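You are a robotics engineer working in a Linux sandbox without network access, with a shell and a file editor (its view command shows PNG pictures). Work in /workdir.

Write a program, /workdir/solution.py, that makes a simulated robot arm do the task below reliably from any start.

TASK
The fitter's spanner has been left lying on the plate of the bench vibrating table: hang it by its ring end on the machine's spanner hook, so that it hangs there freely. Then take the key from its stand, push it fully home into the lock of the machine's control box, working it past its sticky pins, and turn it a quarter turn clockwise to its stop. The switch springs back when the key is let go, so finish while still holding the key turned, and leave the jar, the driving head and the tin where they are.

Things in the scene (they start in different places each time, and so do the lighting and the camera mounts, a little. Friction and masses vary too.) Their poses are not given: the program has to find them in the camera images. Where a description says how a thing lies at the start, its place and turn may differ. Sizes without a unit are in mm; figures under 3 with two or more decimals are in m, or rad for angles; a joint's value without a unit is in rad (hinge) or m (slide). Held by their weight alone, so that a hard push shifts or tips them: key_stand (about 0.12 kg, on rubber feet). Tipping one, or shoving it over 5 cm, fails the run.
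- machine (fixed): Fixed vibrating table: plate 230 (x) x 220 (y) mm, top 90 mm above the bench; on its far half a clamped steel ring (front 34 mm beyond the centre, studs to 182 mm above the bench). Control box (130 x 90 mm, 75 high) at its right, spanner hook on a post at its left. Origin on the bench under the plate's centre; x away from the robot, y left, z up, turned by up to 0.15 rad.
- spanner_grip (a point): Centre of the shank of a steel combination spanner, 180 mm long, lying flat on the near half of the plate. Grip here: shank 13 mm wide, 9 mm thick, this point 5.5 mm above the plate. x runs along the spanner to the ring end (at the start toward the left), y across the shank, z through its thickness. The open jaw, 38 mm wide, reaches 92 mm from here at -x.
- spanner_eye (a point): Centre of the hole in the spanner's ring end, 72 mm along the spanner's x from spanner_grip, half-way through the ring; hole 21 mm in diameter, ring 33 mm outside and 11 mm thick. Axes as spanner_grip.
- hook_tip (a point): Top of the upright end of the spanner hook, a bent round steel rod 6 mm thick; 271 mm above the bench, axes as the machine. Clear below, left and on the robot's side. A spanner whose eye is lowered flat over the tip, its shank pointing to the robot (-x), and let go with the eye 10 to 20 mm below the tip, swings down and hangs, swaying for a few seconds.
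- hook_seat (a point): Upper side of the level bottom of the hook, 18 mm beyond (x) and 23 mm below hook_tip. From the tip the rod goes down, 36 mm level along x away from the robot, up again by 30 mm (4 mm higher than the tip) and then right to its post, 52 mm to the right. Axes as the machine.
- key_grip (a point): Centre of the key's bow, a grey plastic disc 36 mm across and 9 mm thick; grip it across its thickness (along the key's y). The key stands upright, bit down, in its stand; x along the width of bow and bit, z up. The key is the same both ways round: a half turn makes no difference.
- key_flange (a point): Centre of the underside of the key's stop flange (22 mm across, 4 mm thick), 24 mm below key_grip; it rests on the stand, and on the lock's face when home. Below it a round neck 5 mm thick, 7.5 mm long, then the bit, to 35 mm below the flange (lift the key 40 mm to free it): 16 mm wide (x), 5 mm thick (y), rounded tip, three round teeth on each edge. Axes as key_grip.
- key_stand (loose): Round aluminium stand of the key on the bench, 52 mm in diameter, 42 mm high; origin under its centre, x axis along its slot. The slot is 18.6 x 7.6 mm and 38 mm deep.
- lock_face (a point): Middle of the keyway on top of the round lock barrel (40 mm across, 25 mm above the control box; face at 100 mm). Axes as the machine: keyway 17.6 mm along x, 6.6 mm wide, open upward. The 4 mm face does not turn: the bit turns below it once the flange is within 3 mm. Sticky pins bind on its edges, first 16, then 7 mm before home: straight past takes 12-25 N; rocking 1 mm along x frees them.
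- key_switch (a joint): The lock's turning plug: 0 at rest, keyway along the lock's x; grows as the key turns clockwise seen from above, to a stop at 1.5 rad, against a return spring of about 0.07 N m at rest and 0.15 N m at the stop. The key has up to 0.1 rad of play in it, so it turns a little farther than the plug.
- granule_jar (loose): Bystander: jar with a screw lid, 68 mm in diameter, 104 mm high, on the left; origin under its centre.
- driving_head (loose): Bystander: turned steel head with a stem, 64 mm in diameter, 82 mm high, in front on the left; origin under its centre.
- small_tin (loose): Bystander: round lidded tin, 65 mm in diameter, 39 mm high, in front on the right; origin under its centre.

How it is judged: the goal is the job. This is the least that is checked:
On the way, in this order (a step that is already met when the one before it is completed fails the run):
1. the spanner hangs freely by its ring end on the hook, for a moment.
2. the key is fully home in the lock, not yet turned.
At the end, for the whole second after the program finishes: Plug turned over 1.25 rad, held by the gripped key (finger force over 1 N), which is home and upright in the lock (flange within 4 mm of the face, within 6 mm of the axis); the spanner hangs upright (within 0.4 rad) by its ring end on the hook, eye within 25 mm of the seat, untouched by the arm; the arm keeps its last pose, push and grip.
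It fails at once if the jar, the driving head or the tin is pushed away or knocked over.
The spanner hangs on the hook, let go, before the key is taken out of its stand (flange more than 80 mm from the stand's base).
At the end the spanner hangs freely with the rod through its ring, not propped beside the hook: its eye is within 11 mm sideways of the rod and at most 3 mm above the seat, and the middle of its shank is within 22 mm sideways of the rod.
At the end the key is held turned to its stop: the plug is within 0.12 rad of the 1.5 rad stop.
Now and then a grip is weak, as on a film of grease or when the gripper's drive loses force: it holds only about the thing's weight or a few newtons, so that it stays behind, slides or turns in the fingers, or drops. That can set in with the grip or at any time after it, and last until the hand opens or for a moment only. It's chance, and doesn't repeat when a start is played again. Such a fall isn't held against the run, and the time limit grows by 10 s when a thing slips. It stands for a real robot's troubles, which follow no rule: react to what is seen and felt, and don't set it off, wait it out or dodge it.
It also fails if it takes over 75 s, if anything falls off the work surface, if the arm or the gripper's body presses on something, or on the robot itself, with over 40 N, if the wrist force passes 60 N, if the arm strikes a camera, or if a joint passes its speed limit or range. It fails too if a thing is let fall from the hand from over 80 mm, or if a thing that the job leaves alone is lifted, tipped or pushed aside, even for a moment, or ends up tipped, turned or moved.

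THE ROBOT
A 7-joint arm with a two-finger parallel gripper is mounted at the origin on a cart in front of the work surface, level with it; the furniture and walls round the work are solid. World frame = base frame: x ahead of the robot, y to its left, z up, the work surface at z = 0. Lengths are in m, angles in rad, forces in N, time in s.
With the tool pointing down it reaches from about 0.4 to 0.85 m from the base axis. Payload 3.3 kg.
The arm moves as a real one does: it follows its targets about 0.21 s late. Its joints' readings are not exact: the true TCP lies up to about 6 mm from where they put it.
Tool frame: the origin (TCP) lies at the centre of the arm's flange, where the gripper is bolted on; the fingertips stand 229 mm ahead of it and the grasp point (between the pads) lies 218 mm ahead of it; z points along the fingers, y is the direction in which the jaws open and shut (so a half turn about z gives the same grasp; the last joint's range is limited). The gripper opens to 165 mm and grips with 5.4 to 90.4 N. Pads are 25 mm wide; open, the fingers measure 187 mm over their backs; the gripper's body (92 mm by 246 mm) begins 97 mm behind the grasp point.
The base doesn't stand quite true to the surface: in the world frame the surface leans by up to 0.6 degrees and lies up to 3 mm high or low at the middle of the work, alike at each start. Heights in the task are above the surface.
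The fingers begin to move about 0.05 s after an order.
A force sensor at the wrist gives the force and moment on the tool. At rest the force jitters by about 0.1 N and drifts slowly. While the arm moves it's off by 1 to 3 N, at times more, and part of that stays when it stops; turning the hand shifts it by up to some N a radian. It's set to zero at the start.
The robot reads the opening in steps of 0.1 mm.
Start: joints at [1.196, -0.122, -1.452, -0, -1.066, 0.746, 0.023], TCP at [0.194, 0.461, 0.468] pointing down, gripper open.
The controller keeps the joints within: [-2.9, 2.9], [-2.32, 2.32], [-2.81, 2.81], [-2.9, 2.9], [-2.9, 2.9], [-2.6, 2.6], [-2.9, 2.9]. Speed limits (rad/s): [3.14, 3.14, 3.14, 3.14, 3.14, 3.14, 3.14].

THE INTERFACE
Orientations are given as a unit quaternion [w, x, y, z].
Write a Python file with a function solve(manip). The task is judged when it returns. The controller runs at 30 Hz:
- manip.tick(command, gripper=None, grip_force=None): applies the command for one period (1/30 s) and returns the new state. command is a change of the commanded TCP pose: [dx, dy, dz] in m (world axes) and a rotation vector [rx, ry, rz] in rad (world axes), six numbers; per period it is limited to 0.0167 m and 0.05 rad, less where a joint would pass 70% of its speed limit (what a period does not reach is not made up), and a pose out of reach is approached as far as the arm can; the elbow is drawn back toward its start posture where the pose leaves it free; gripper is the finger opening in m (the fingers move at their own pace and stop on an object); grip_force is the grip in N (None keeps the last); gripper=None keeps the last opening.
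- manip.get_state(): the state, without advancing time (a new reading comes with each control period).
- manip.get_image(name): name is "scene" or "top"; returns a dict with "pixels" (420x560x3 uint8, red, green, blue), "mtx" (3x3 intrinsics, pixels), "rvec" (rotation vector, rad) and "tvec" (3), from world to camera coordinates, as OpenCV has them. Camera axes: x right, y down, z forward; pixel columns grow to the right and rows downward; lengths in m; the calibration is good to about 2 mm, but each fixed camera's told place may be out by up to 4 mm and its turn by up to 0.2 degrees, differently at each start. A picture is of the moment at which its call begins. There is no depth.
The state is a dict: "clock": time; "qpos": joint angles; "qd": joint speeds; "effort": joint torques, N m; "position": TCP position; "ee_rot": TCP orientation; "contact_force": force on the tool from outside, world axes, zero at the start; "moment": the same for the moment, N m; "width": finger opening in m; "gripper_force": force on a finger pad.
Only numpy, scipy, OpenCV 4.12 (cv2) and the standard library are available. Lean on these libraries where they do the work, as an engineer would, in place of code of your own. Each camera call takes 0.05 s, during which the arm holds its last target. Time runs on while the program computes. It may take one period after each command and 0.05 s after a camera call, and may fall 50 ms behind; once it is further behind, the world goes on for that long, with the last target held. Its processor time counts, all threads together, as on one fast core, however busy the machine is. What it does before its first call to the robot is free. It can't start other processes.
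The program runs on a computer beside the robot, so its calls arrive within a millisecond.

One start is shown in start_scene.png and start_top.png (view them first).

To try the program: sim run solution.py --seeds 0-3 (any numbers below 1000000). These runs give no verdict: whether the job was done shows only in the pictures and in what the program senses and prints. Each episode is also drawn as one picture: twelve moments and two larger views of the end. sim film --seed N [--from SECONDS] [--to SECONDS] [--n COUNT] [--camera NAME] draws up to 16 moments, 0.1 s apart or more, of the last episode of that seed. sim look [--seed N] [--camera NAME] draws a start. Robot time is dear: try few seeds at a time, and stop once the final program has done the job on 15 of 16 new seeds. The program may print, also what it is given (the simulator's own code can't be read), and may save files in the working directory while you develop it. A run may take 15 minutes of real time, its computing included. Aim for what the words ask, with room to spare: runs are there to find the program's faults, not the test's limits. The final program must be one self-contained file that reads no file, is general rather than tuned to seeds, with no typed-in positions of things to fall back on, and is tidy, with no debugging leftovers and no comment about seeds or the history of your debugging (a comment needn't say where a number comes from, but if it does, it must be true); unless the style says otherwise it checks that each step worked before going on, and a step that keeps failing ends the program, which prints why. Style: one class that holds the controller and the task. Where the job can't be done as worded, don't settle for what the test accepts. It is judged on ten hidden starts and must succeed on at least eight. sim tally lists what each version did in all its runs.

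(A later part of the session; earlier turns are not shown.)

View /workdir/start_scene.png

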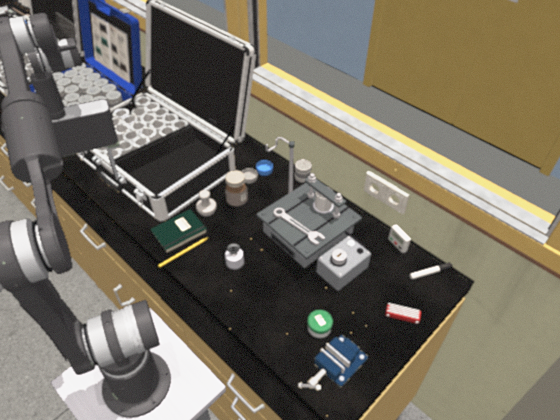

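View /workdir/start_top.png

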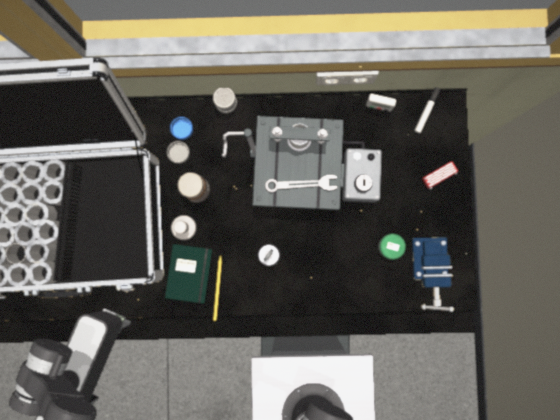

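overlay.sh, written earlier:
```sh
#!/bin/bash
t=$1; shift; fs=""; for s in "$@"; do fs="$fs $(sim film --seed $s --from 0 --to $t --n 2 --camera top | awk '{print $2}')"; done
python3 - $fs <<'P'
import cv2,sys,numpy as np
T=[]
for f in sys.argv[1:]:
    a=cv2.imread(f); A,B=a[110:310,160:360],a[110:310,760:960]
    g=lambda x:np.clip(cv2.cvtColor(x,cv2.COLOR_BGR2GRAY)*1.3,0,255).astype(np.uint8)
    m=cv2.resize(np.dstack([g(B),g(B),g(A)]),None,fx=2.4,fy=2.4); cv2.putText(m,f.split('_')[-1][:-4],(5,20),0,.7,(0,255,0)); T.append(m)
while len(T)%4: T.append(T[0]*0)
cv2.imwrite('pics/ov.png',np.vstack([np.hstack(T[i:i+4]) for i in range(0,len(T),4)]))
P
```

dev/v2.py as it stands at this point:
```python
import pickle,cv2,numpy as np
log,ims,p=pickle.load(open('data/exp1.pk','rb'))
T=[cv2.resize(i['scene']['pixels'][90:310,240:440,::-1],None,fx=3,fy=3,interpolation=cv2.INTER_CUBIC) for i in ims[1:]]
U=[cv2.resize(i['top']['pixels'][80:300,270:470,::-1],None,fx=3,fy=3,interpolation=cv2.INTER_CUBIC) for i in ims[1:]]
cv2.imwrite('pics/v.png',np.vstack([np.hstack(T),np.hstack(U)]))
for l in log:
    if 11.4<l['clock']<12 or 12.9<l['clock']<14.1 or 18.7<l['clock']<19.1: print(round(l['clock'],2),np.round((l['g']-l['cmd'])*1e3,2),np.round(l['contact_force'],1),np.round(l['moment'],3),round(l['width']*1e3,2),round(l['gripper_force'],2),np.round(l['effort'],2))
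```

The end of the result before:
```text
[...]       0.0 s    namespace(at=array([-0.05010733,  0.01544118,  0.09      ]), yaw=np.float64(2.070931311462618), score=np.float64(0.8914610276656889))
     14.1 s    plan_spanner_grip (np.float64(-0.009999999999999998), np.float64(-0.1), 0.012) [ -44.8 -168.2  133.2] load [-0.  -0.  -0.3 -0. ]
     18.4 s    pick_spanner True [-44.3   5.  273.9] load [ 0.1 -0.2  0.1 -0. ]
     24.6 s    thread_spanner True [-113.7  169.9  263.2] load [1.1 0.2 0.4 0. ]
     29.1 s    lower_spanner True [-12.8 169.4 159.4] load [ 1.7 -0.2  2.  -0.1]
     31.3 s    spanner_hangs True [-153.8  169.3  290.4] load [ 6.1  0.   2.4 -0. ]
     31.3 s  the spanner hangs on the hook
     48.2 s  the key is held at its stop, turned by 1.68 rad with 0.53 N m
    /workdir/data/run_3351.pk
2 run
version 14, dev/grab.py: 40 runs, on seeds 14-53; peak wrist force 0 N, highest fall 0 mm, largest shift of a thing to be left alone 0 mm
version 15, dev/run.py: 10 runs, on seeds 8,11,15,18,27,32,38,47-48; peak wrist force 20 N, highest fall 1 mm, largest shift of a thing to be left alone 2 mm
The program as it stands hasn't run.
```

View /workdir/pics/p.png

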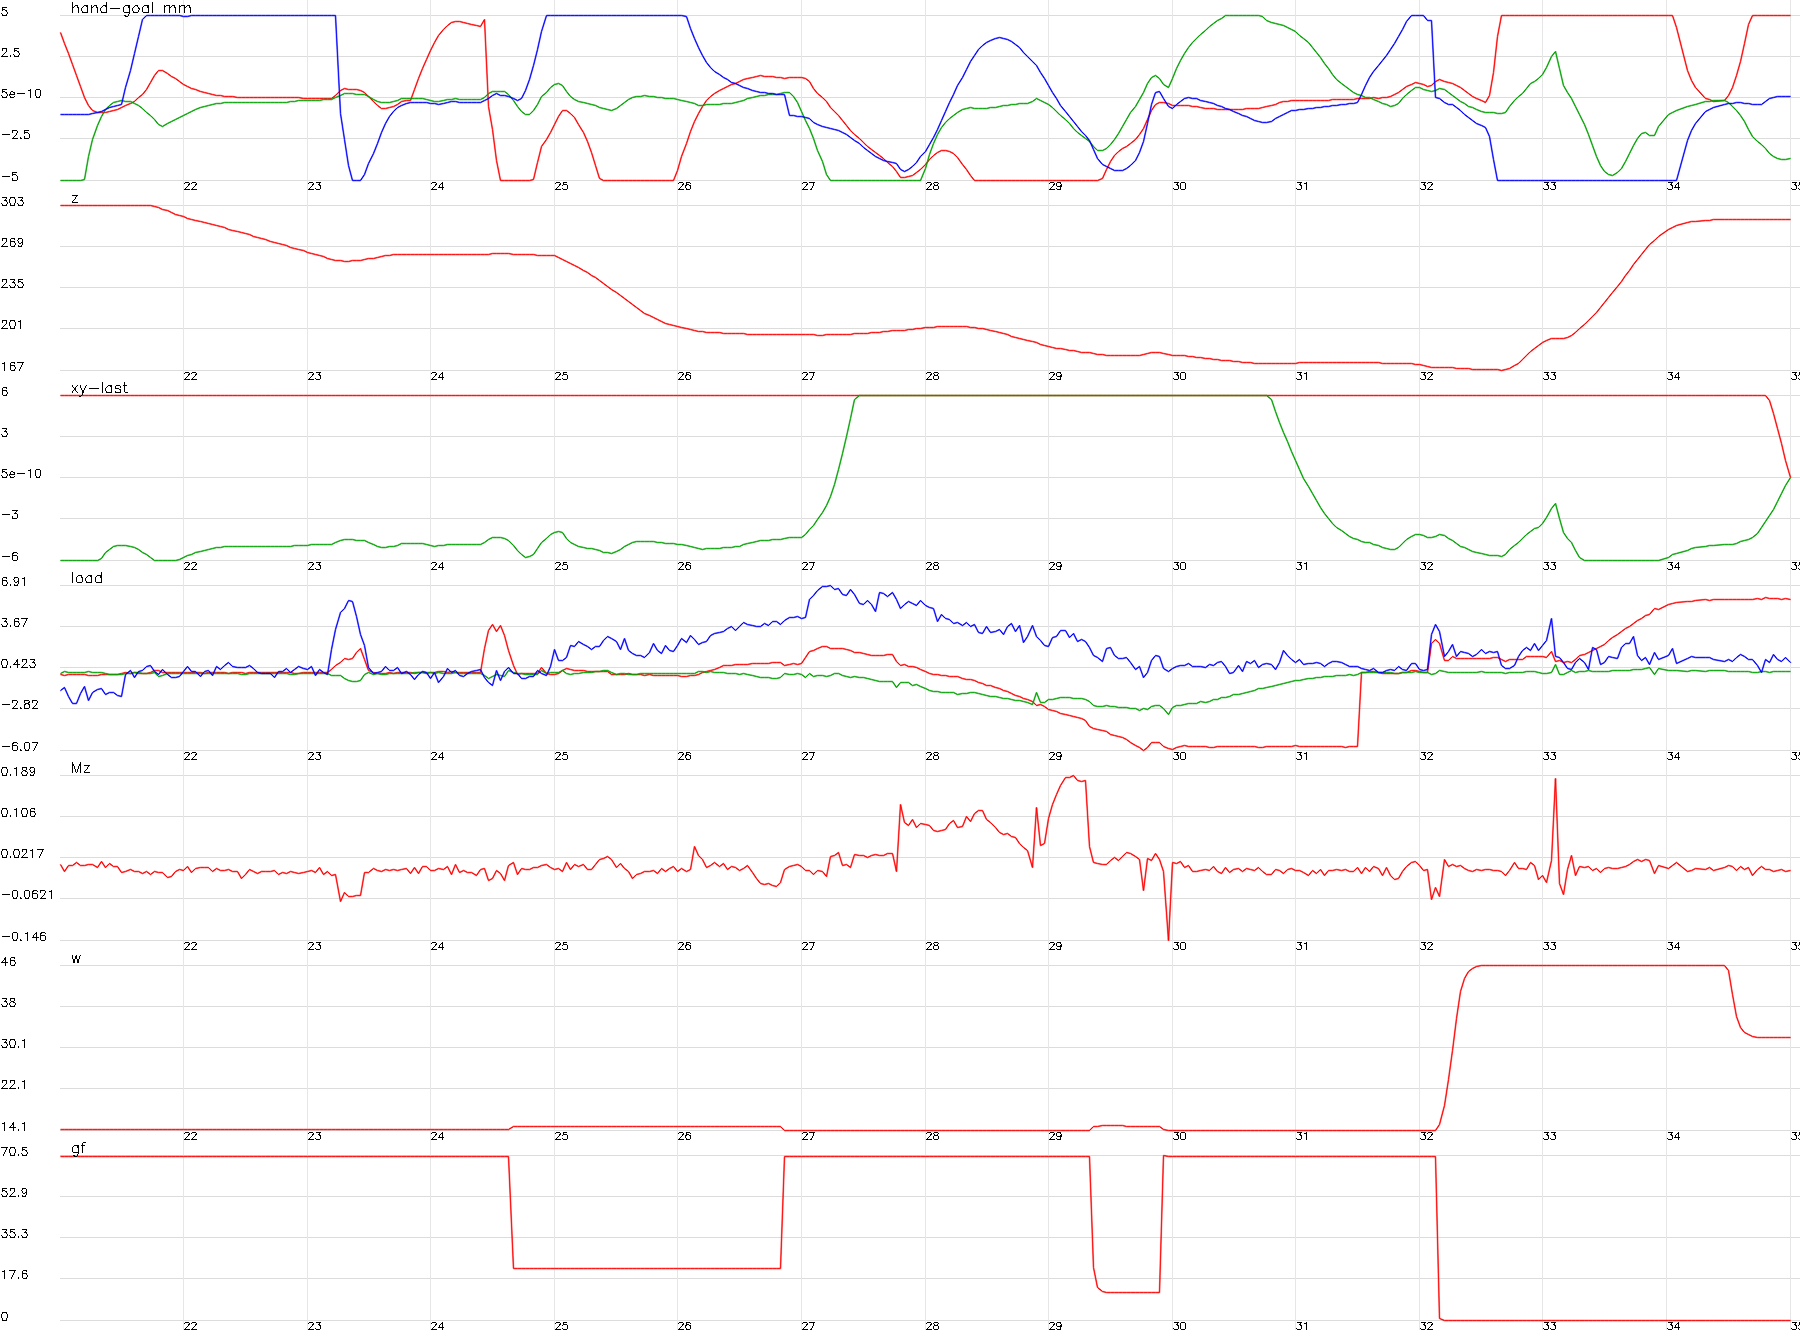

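```bash
cd /workdir; md5sum solution.py; sim run solution.py --seeds 1000-1007 | grep -v -E "printed|drawn" | sed 's/peaks (.*limit)//' | cut -c1-150; sim tally | tail -2
```

```text
1bdab2fae87839d9a7b4a4582171215a  solution.py
seed 1000: ran (51.08 s, 0.32 s of it while the program computed)
  : {'wrist_N': 18.54, 'joint_speed': 0.47}
     31.2 s  the spanner hangs on the hook
     49.8 s  the key is held at its stop, turned by 1.70 rad with 0.59 N m
seed 1001: ran (48.68 s, 0.31 s of it while the program computed)
  : {'wrist_N': 17.4, 'joint_speed': 0.49}
     30.8 s  the spanner hangs on the hook
     47.4 s  the key is held at its stop, turned by 1.68 rad with 0.55 N m
seed 1002: ran (49.03 s, 0.33 s of it while the program computed)
  : {'wrist_N': 12.96, 'joint_speed': 0.48}
     30.8 s  the spanner hangs on the hook
     47.7 s  the key is held at its stop, turned by 1.68 rad with 0.52 N m
seed 1003: ran (49.79 s, 0.33 s of it while the program computed)
  : {'wrist_N': 18.88, 'joint_speed': 0.47}
     31.1 s  the spanner hangs on the hook
     48.5 s  the key is held at its stop, turned by 1.69 rad with 0.60 N m
seed 1004: ran (50.15 s, 0.28 s of it while the program computed)
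  : {'wrist_N': 15.81, 'joint_speed': 0.47}
     31.3 s  the spanner hangs on the hook
     40.9 s  the key landed on the lock's face
     48.9 s  the key is held at its stop, turned by 1.68 rad with 0.57 N m
seed 1005: ran (49.11 s, 0.28 s of it while the program computed)
  : {'wrist_N': 14.77, 'joint_speed': 0.47}
     31.2 s  the spanner hangs on the hook
     47.8 s  the key is held at its stop, turned by 1.69 rad with 0.55 N m
seed 1006: ran (48.87 s, 0.3 s of it while the program computed)
  : {'wrist_N': 13.41, 'joint_speed': 0.47}
     31.6 s  the spanner hangs on the hook
     47.6 s  the key is held at its stop, turned by 1.69 rad with 0.61 N m
seed 1007: ran (49.33 s, 0.29 s of it while the program computed)
  : {'wrist_N': 17.86, 'joint_speed': 0.46}
     30.9 s  the spanner hangs on the hook
     48.0 s  the key is held at its stop, turned by 1.70 rad with 0.54 N m
8 run
version 15, dev/run.py: 10 runs, on seeds 8,11,15,18,27,32,38,47-48; peak wrist force 20 N, highest fall 1 mm, largest shift of a thing to be left alone 2 mm
version 16, solution.py as it stands: 8 runs, on seeds 1000-1007; peak wrist force 19 N, highest fall 0 mm, largest shift of a thing to be left alone 1 mm
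```

```bash
cd /workdir; sim run solution.py --seeds 1008-1015 | grep -v -E "printed|drawn" | sed 's/peaks (.*limit)//' | cut -c1-150; sim tally | tail -1; python3 - <<'E'
import cv2,glob,numpy as np,os
T=[]
for s in range(1000,1016):
    a=cv2.imread(max(glob.glob(f'pics/film_*_{s}.png'),key=os.path.getmtime))
    c=cv2.resize(np.clip(a[675+110:675+330,600+215:600+435]*1.4,0,255).astype(np.uint8),(480,480),interpolation=cv2.INTER_CUBIC); cv2.putText(c,str(s),(5,22),0,.8,(0,255,0),2); T.append(c)
cv2.imwrite('pics/v.png',np.vstack([np.hstack(T[i:i+4]) for i in range(0,16,4)]))
E
```

View /workdir/pics/v.png

```text
seed 1008: ran (49.37 s, 0.3 s of it while the program computed)
  : {'wrist_N': 14.86, 'joint_speed': 0.4}
     30.8 s  the spanner hangs on the hook
     48.1 s  the key is held at its stop, turned by 1.69 rad with 0.55 N m
seed 1009: ran (49.63 s, 0.3 s of it while the program computed)
  : {'wrist_N': 14.37, 'joint_speed': 0.48}
     31.5 s  the spanner hangs on the hook
     48.3 s  the key is held at its stop, turned by 1.69 rad with 0.60 N m
seed 1010: ran (48.6 s, 0.33 s of it while the program computed)
  : {'wrist_N': 14.33, 'joint_speed': 0.4}
     31.2 s  the spanner hangs on the hook
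     47.3 s  the key is held at its stop, turned by 1.69 rad with 0.60 N m
seed 1011: ran (50.37 s, 0.3 s of it while the program computed)
  : {'wrist_N': 19.31, 'joint_speed': 0.46}
     31.9 s  the spanner hangs on the hook
     49.1 s  the key is held at its stop, turned by 1.69 rad with 0.63 N m
seed 1012: ran (46.53 s, 0.3 s of it while the program computed)
  : {'wrist_N': 13.76, 'joint_speed': 0.5}
     14.2 s  something stands under the hook: the spanner cannot hang clear of it and may lean on it
     30.7 s  the spanner hangs on the hook
     45.2 s  the key is held at its stop, turned by 1.68 rad with 0.53 N m
seed 1013: ran (48.6 s, 0.3 s of it while the program computed)
  : {'wrist_N': 12.96, 'joint_speed': 0.5}
     31.2 s  the spanner hangs on the hook
     47.3 s  the key is held at its stop, turned by 1.70 rad with 0.63 N m
seed 1014: ran (51.0 s, 0.3 s of it while the program computed)
  : {'wrist_N': 13.2, 'joint_speed': 0.48}
     31.6 s  the spanner hangs on the hook
     35.1 s  the grip on the key has failed: standing it back to grip it afresh
     49.7 s  the key is held at its stop, turned by 1.69 rad with 0.54 N m
seed 1015: ran (53.33 s, 0.3 s of it while the program computed)
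  : {'wrist_N': 26.11, 'joint_speed': 0.48}
     31.1 s  the spanner hangs on the hook
     52.0 s  the key is held at its stop, turned by 1.69 rad with 0.65 N m
8 run
version 16, solution.py as it stands: 16 runs, on seeds 1000-1015; peak wrist force 26 N, highest fall 0 mm, largest shift of a thing to be left alone 1 mm
```

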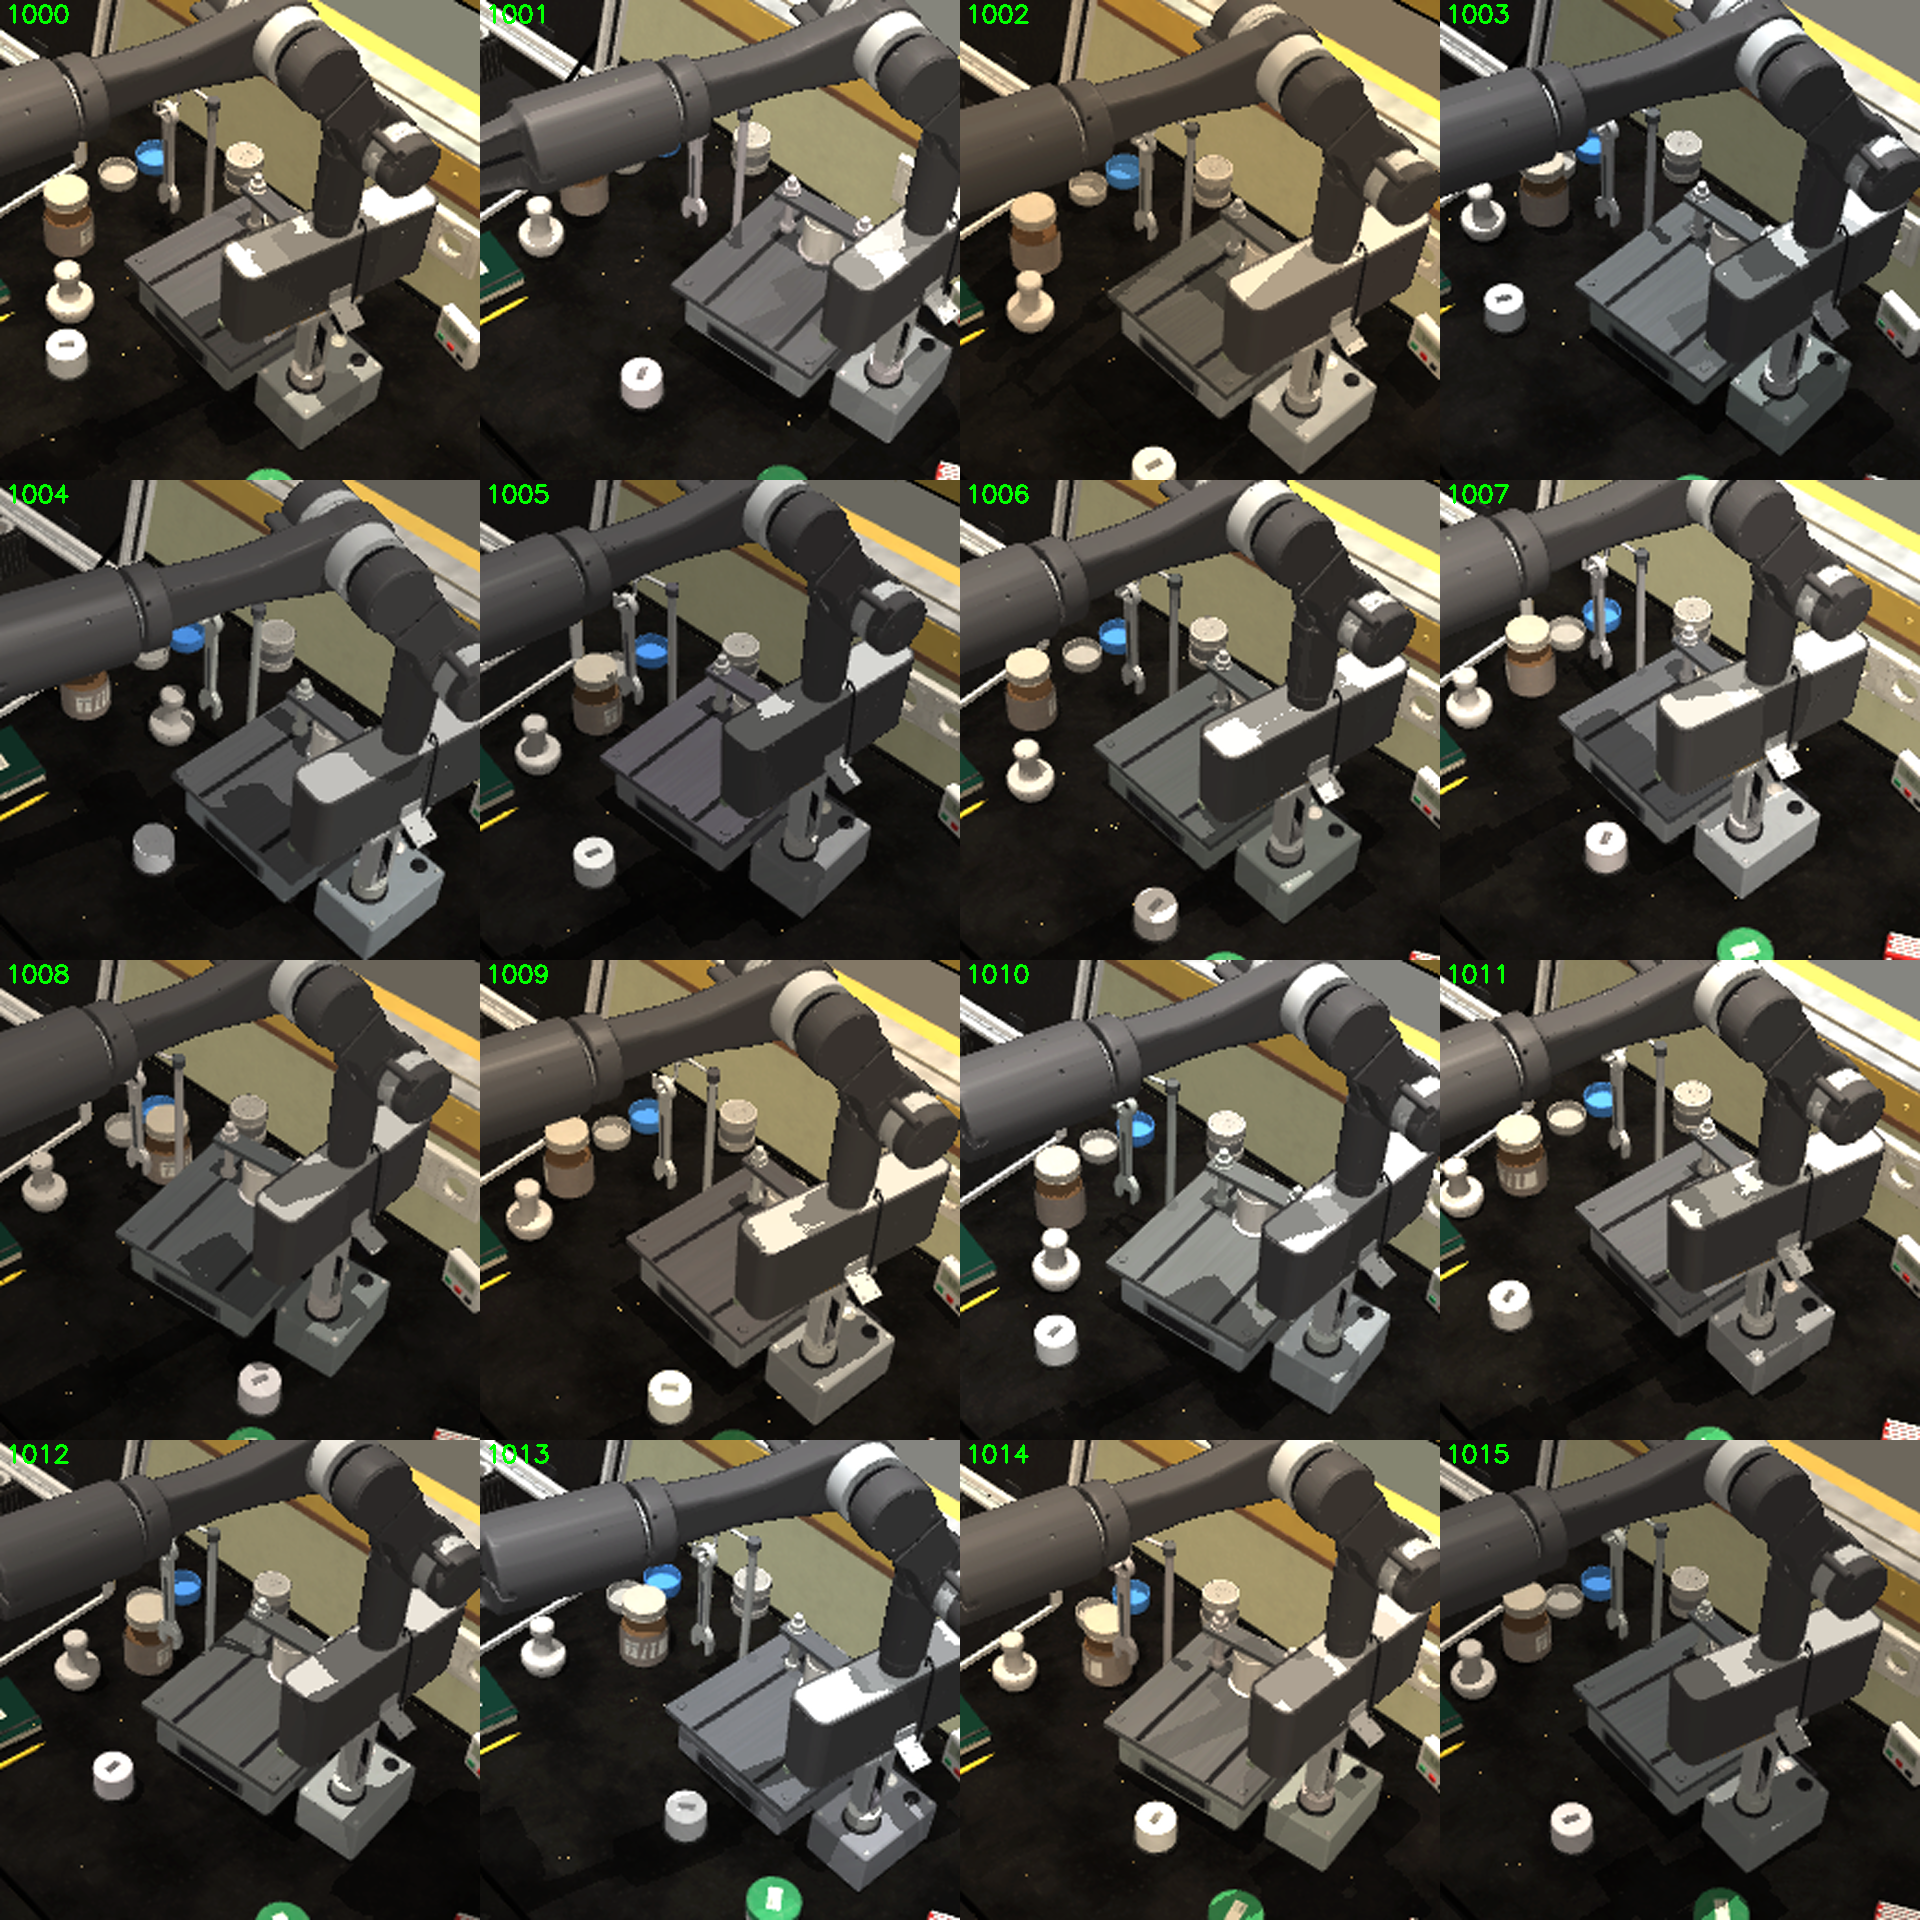

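```bash
cd /workdir; dev/overlay.sh 45 1012 1014 1008 1015; md5sum solution.py; grep -n -i -E "seed|debug|open\(|pickle" solution.py; awk 'length>120' solution.py; wc -l solution.py
```

View /workdir/pics/ov.png

```text
1bdab2fae87839d9a7b4a4582171215a  solution.py
794 solution.py
```

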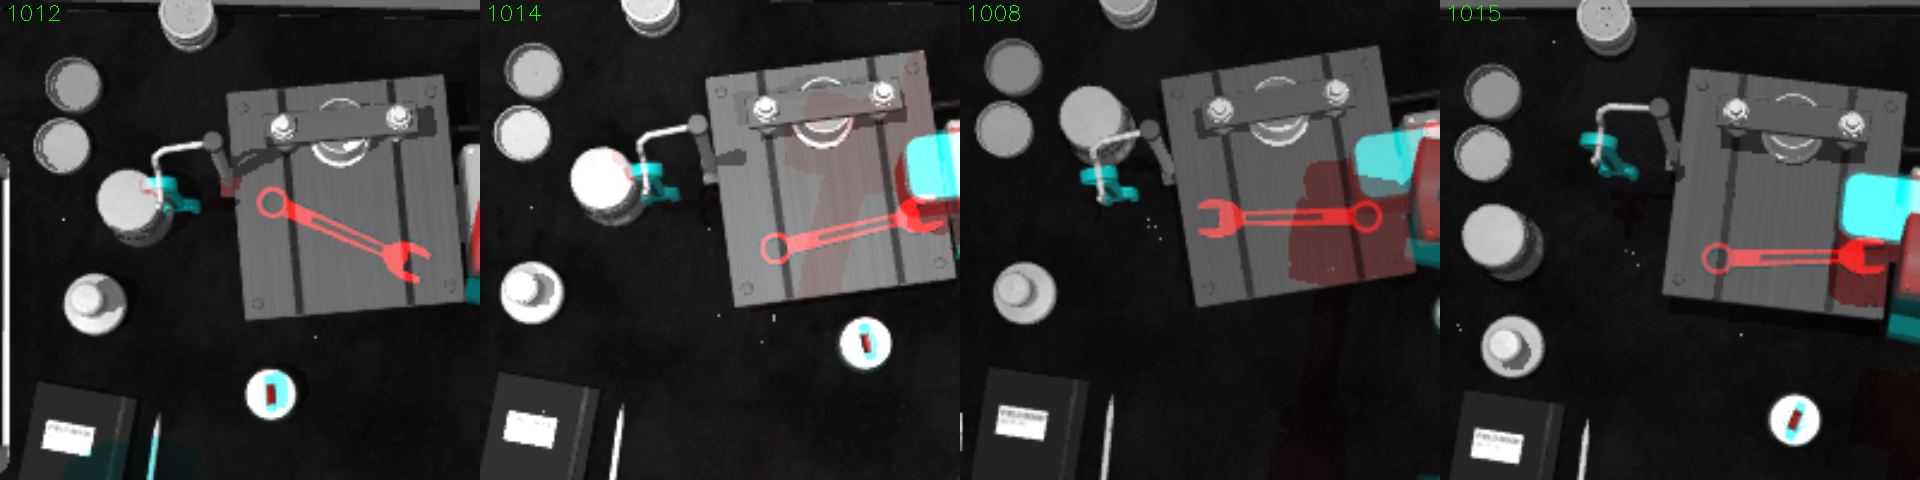

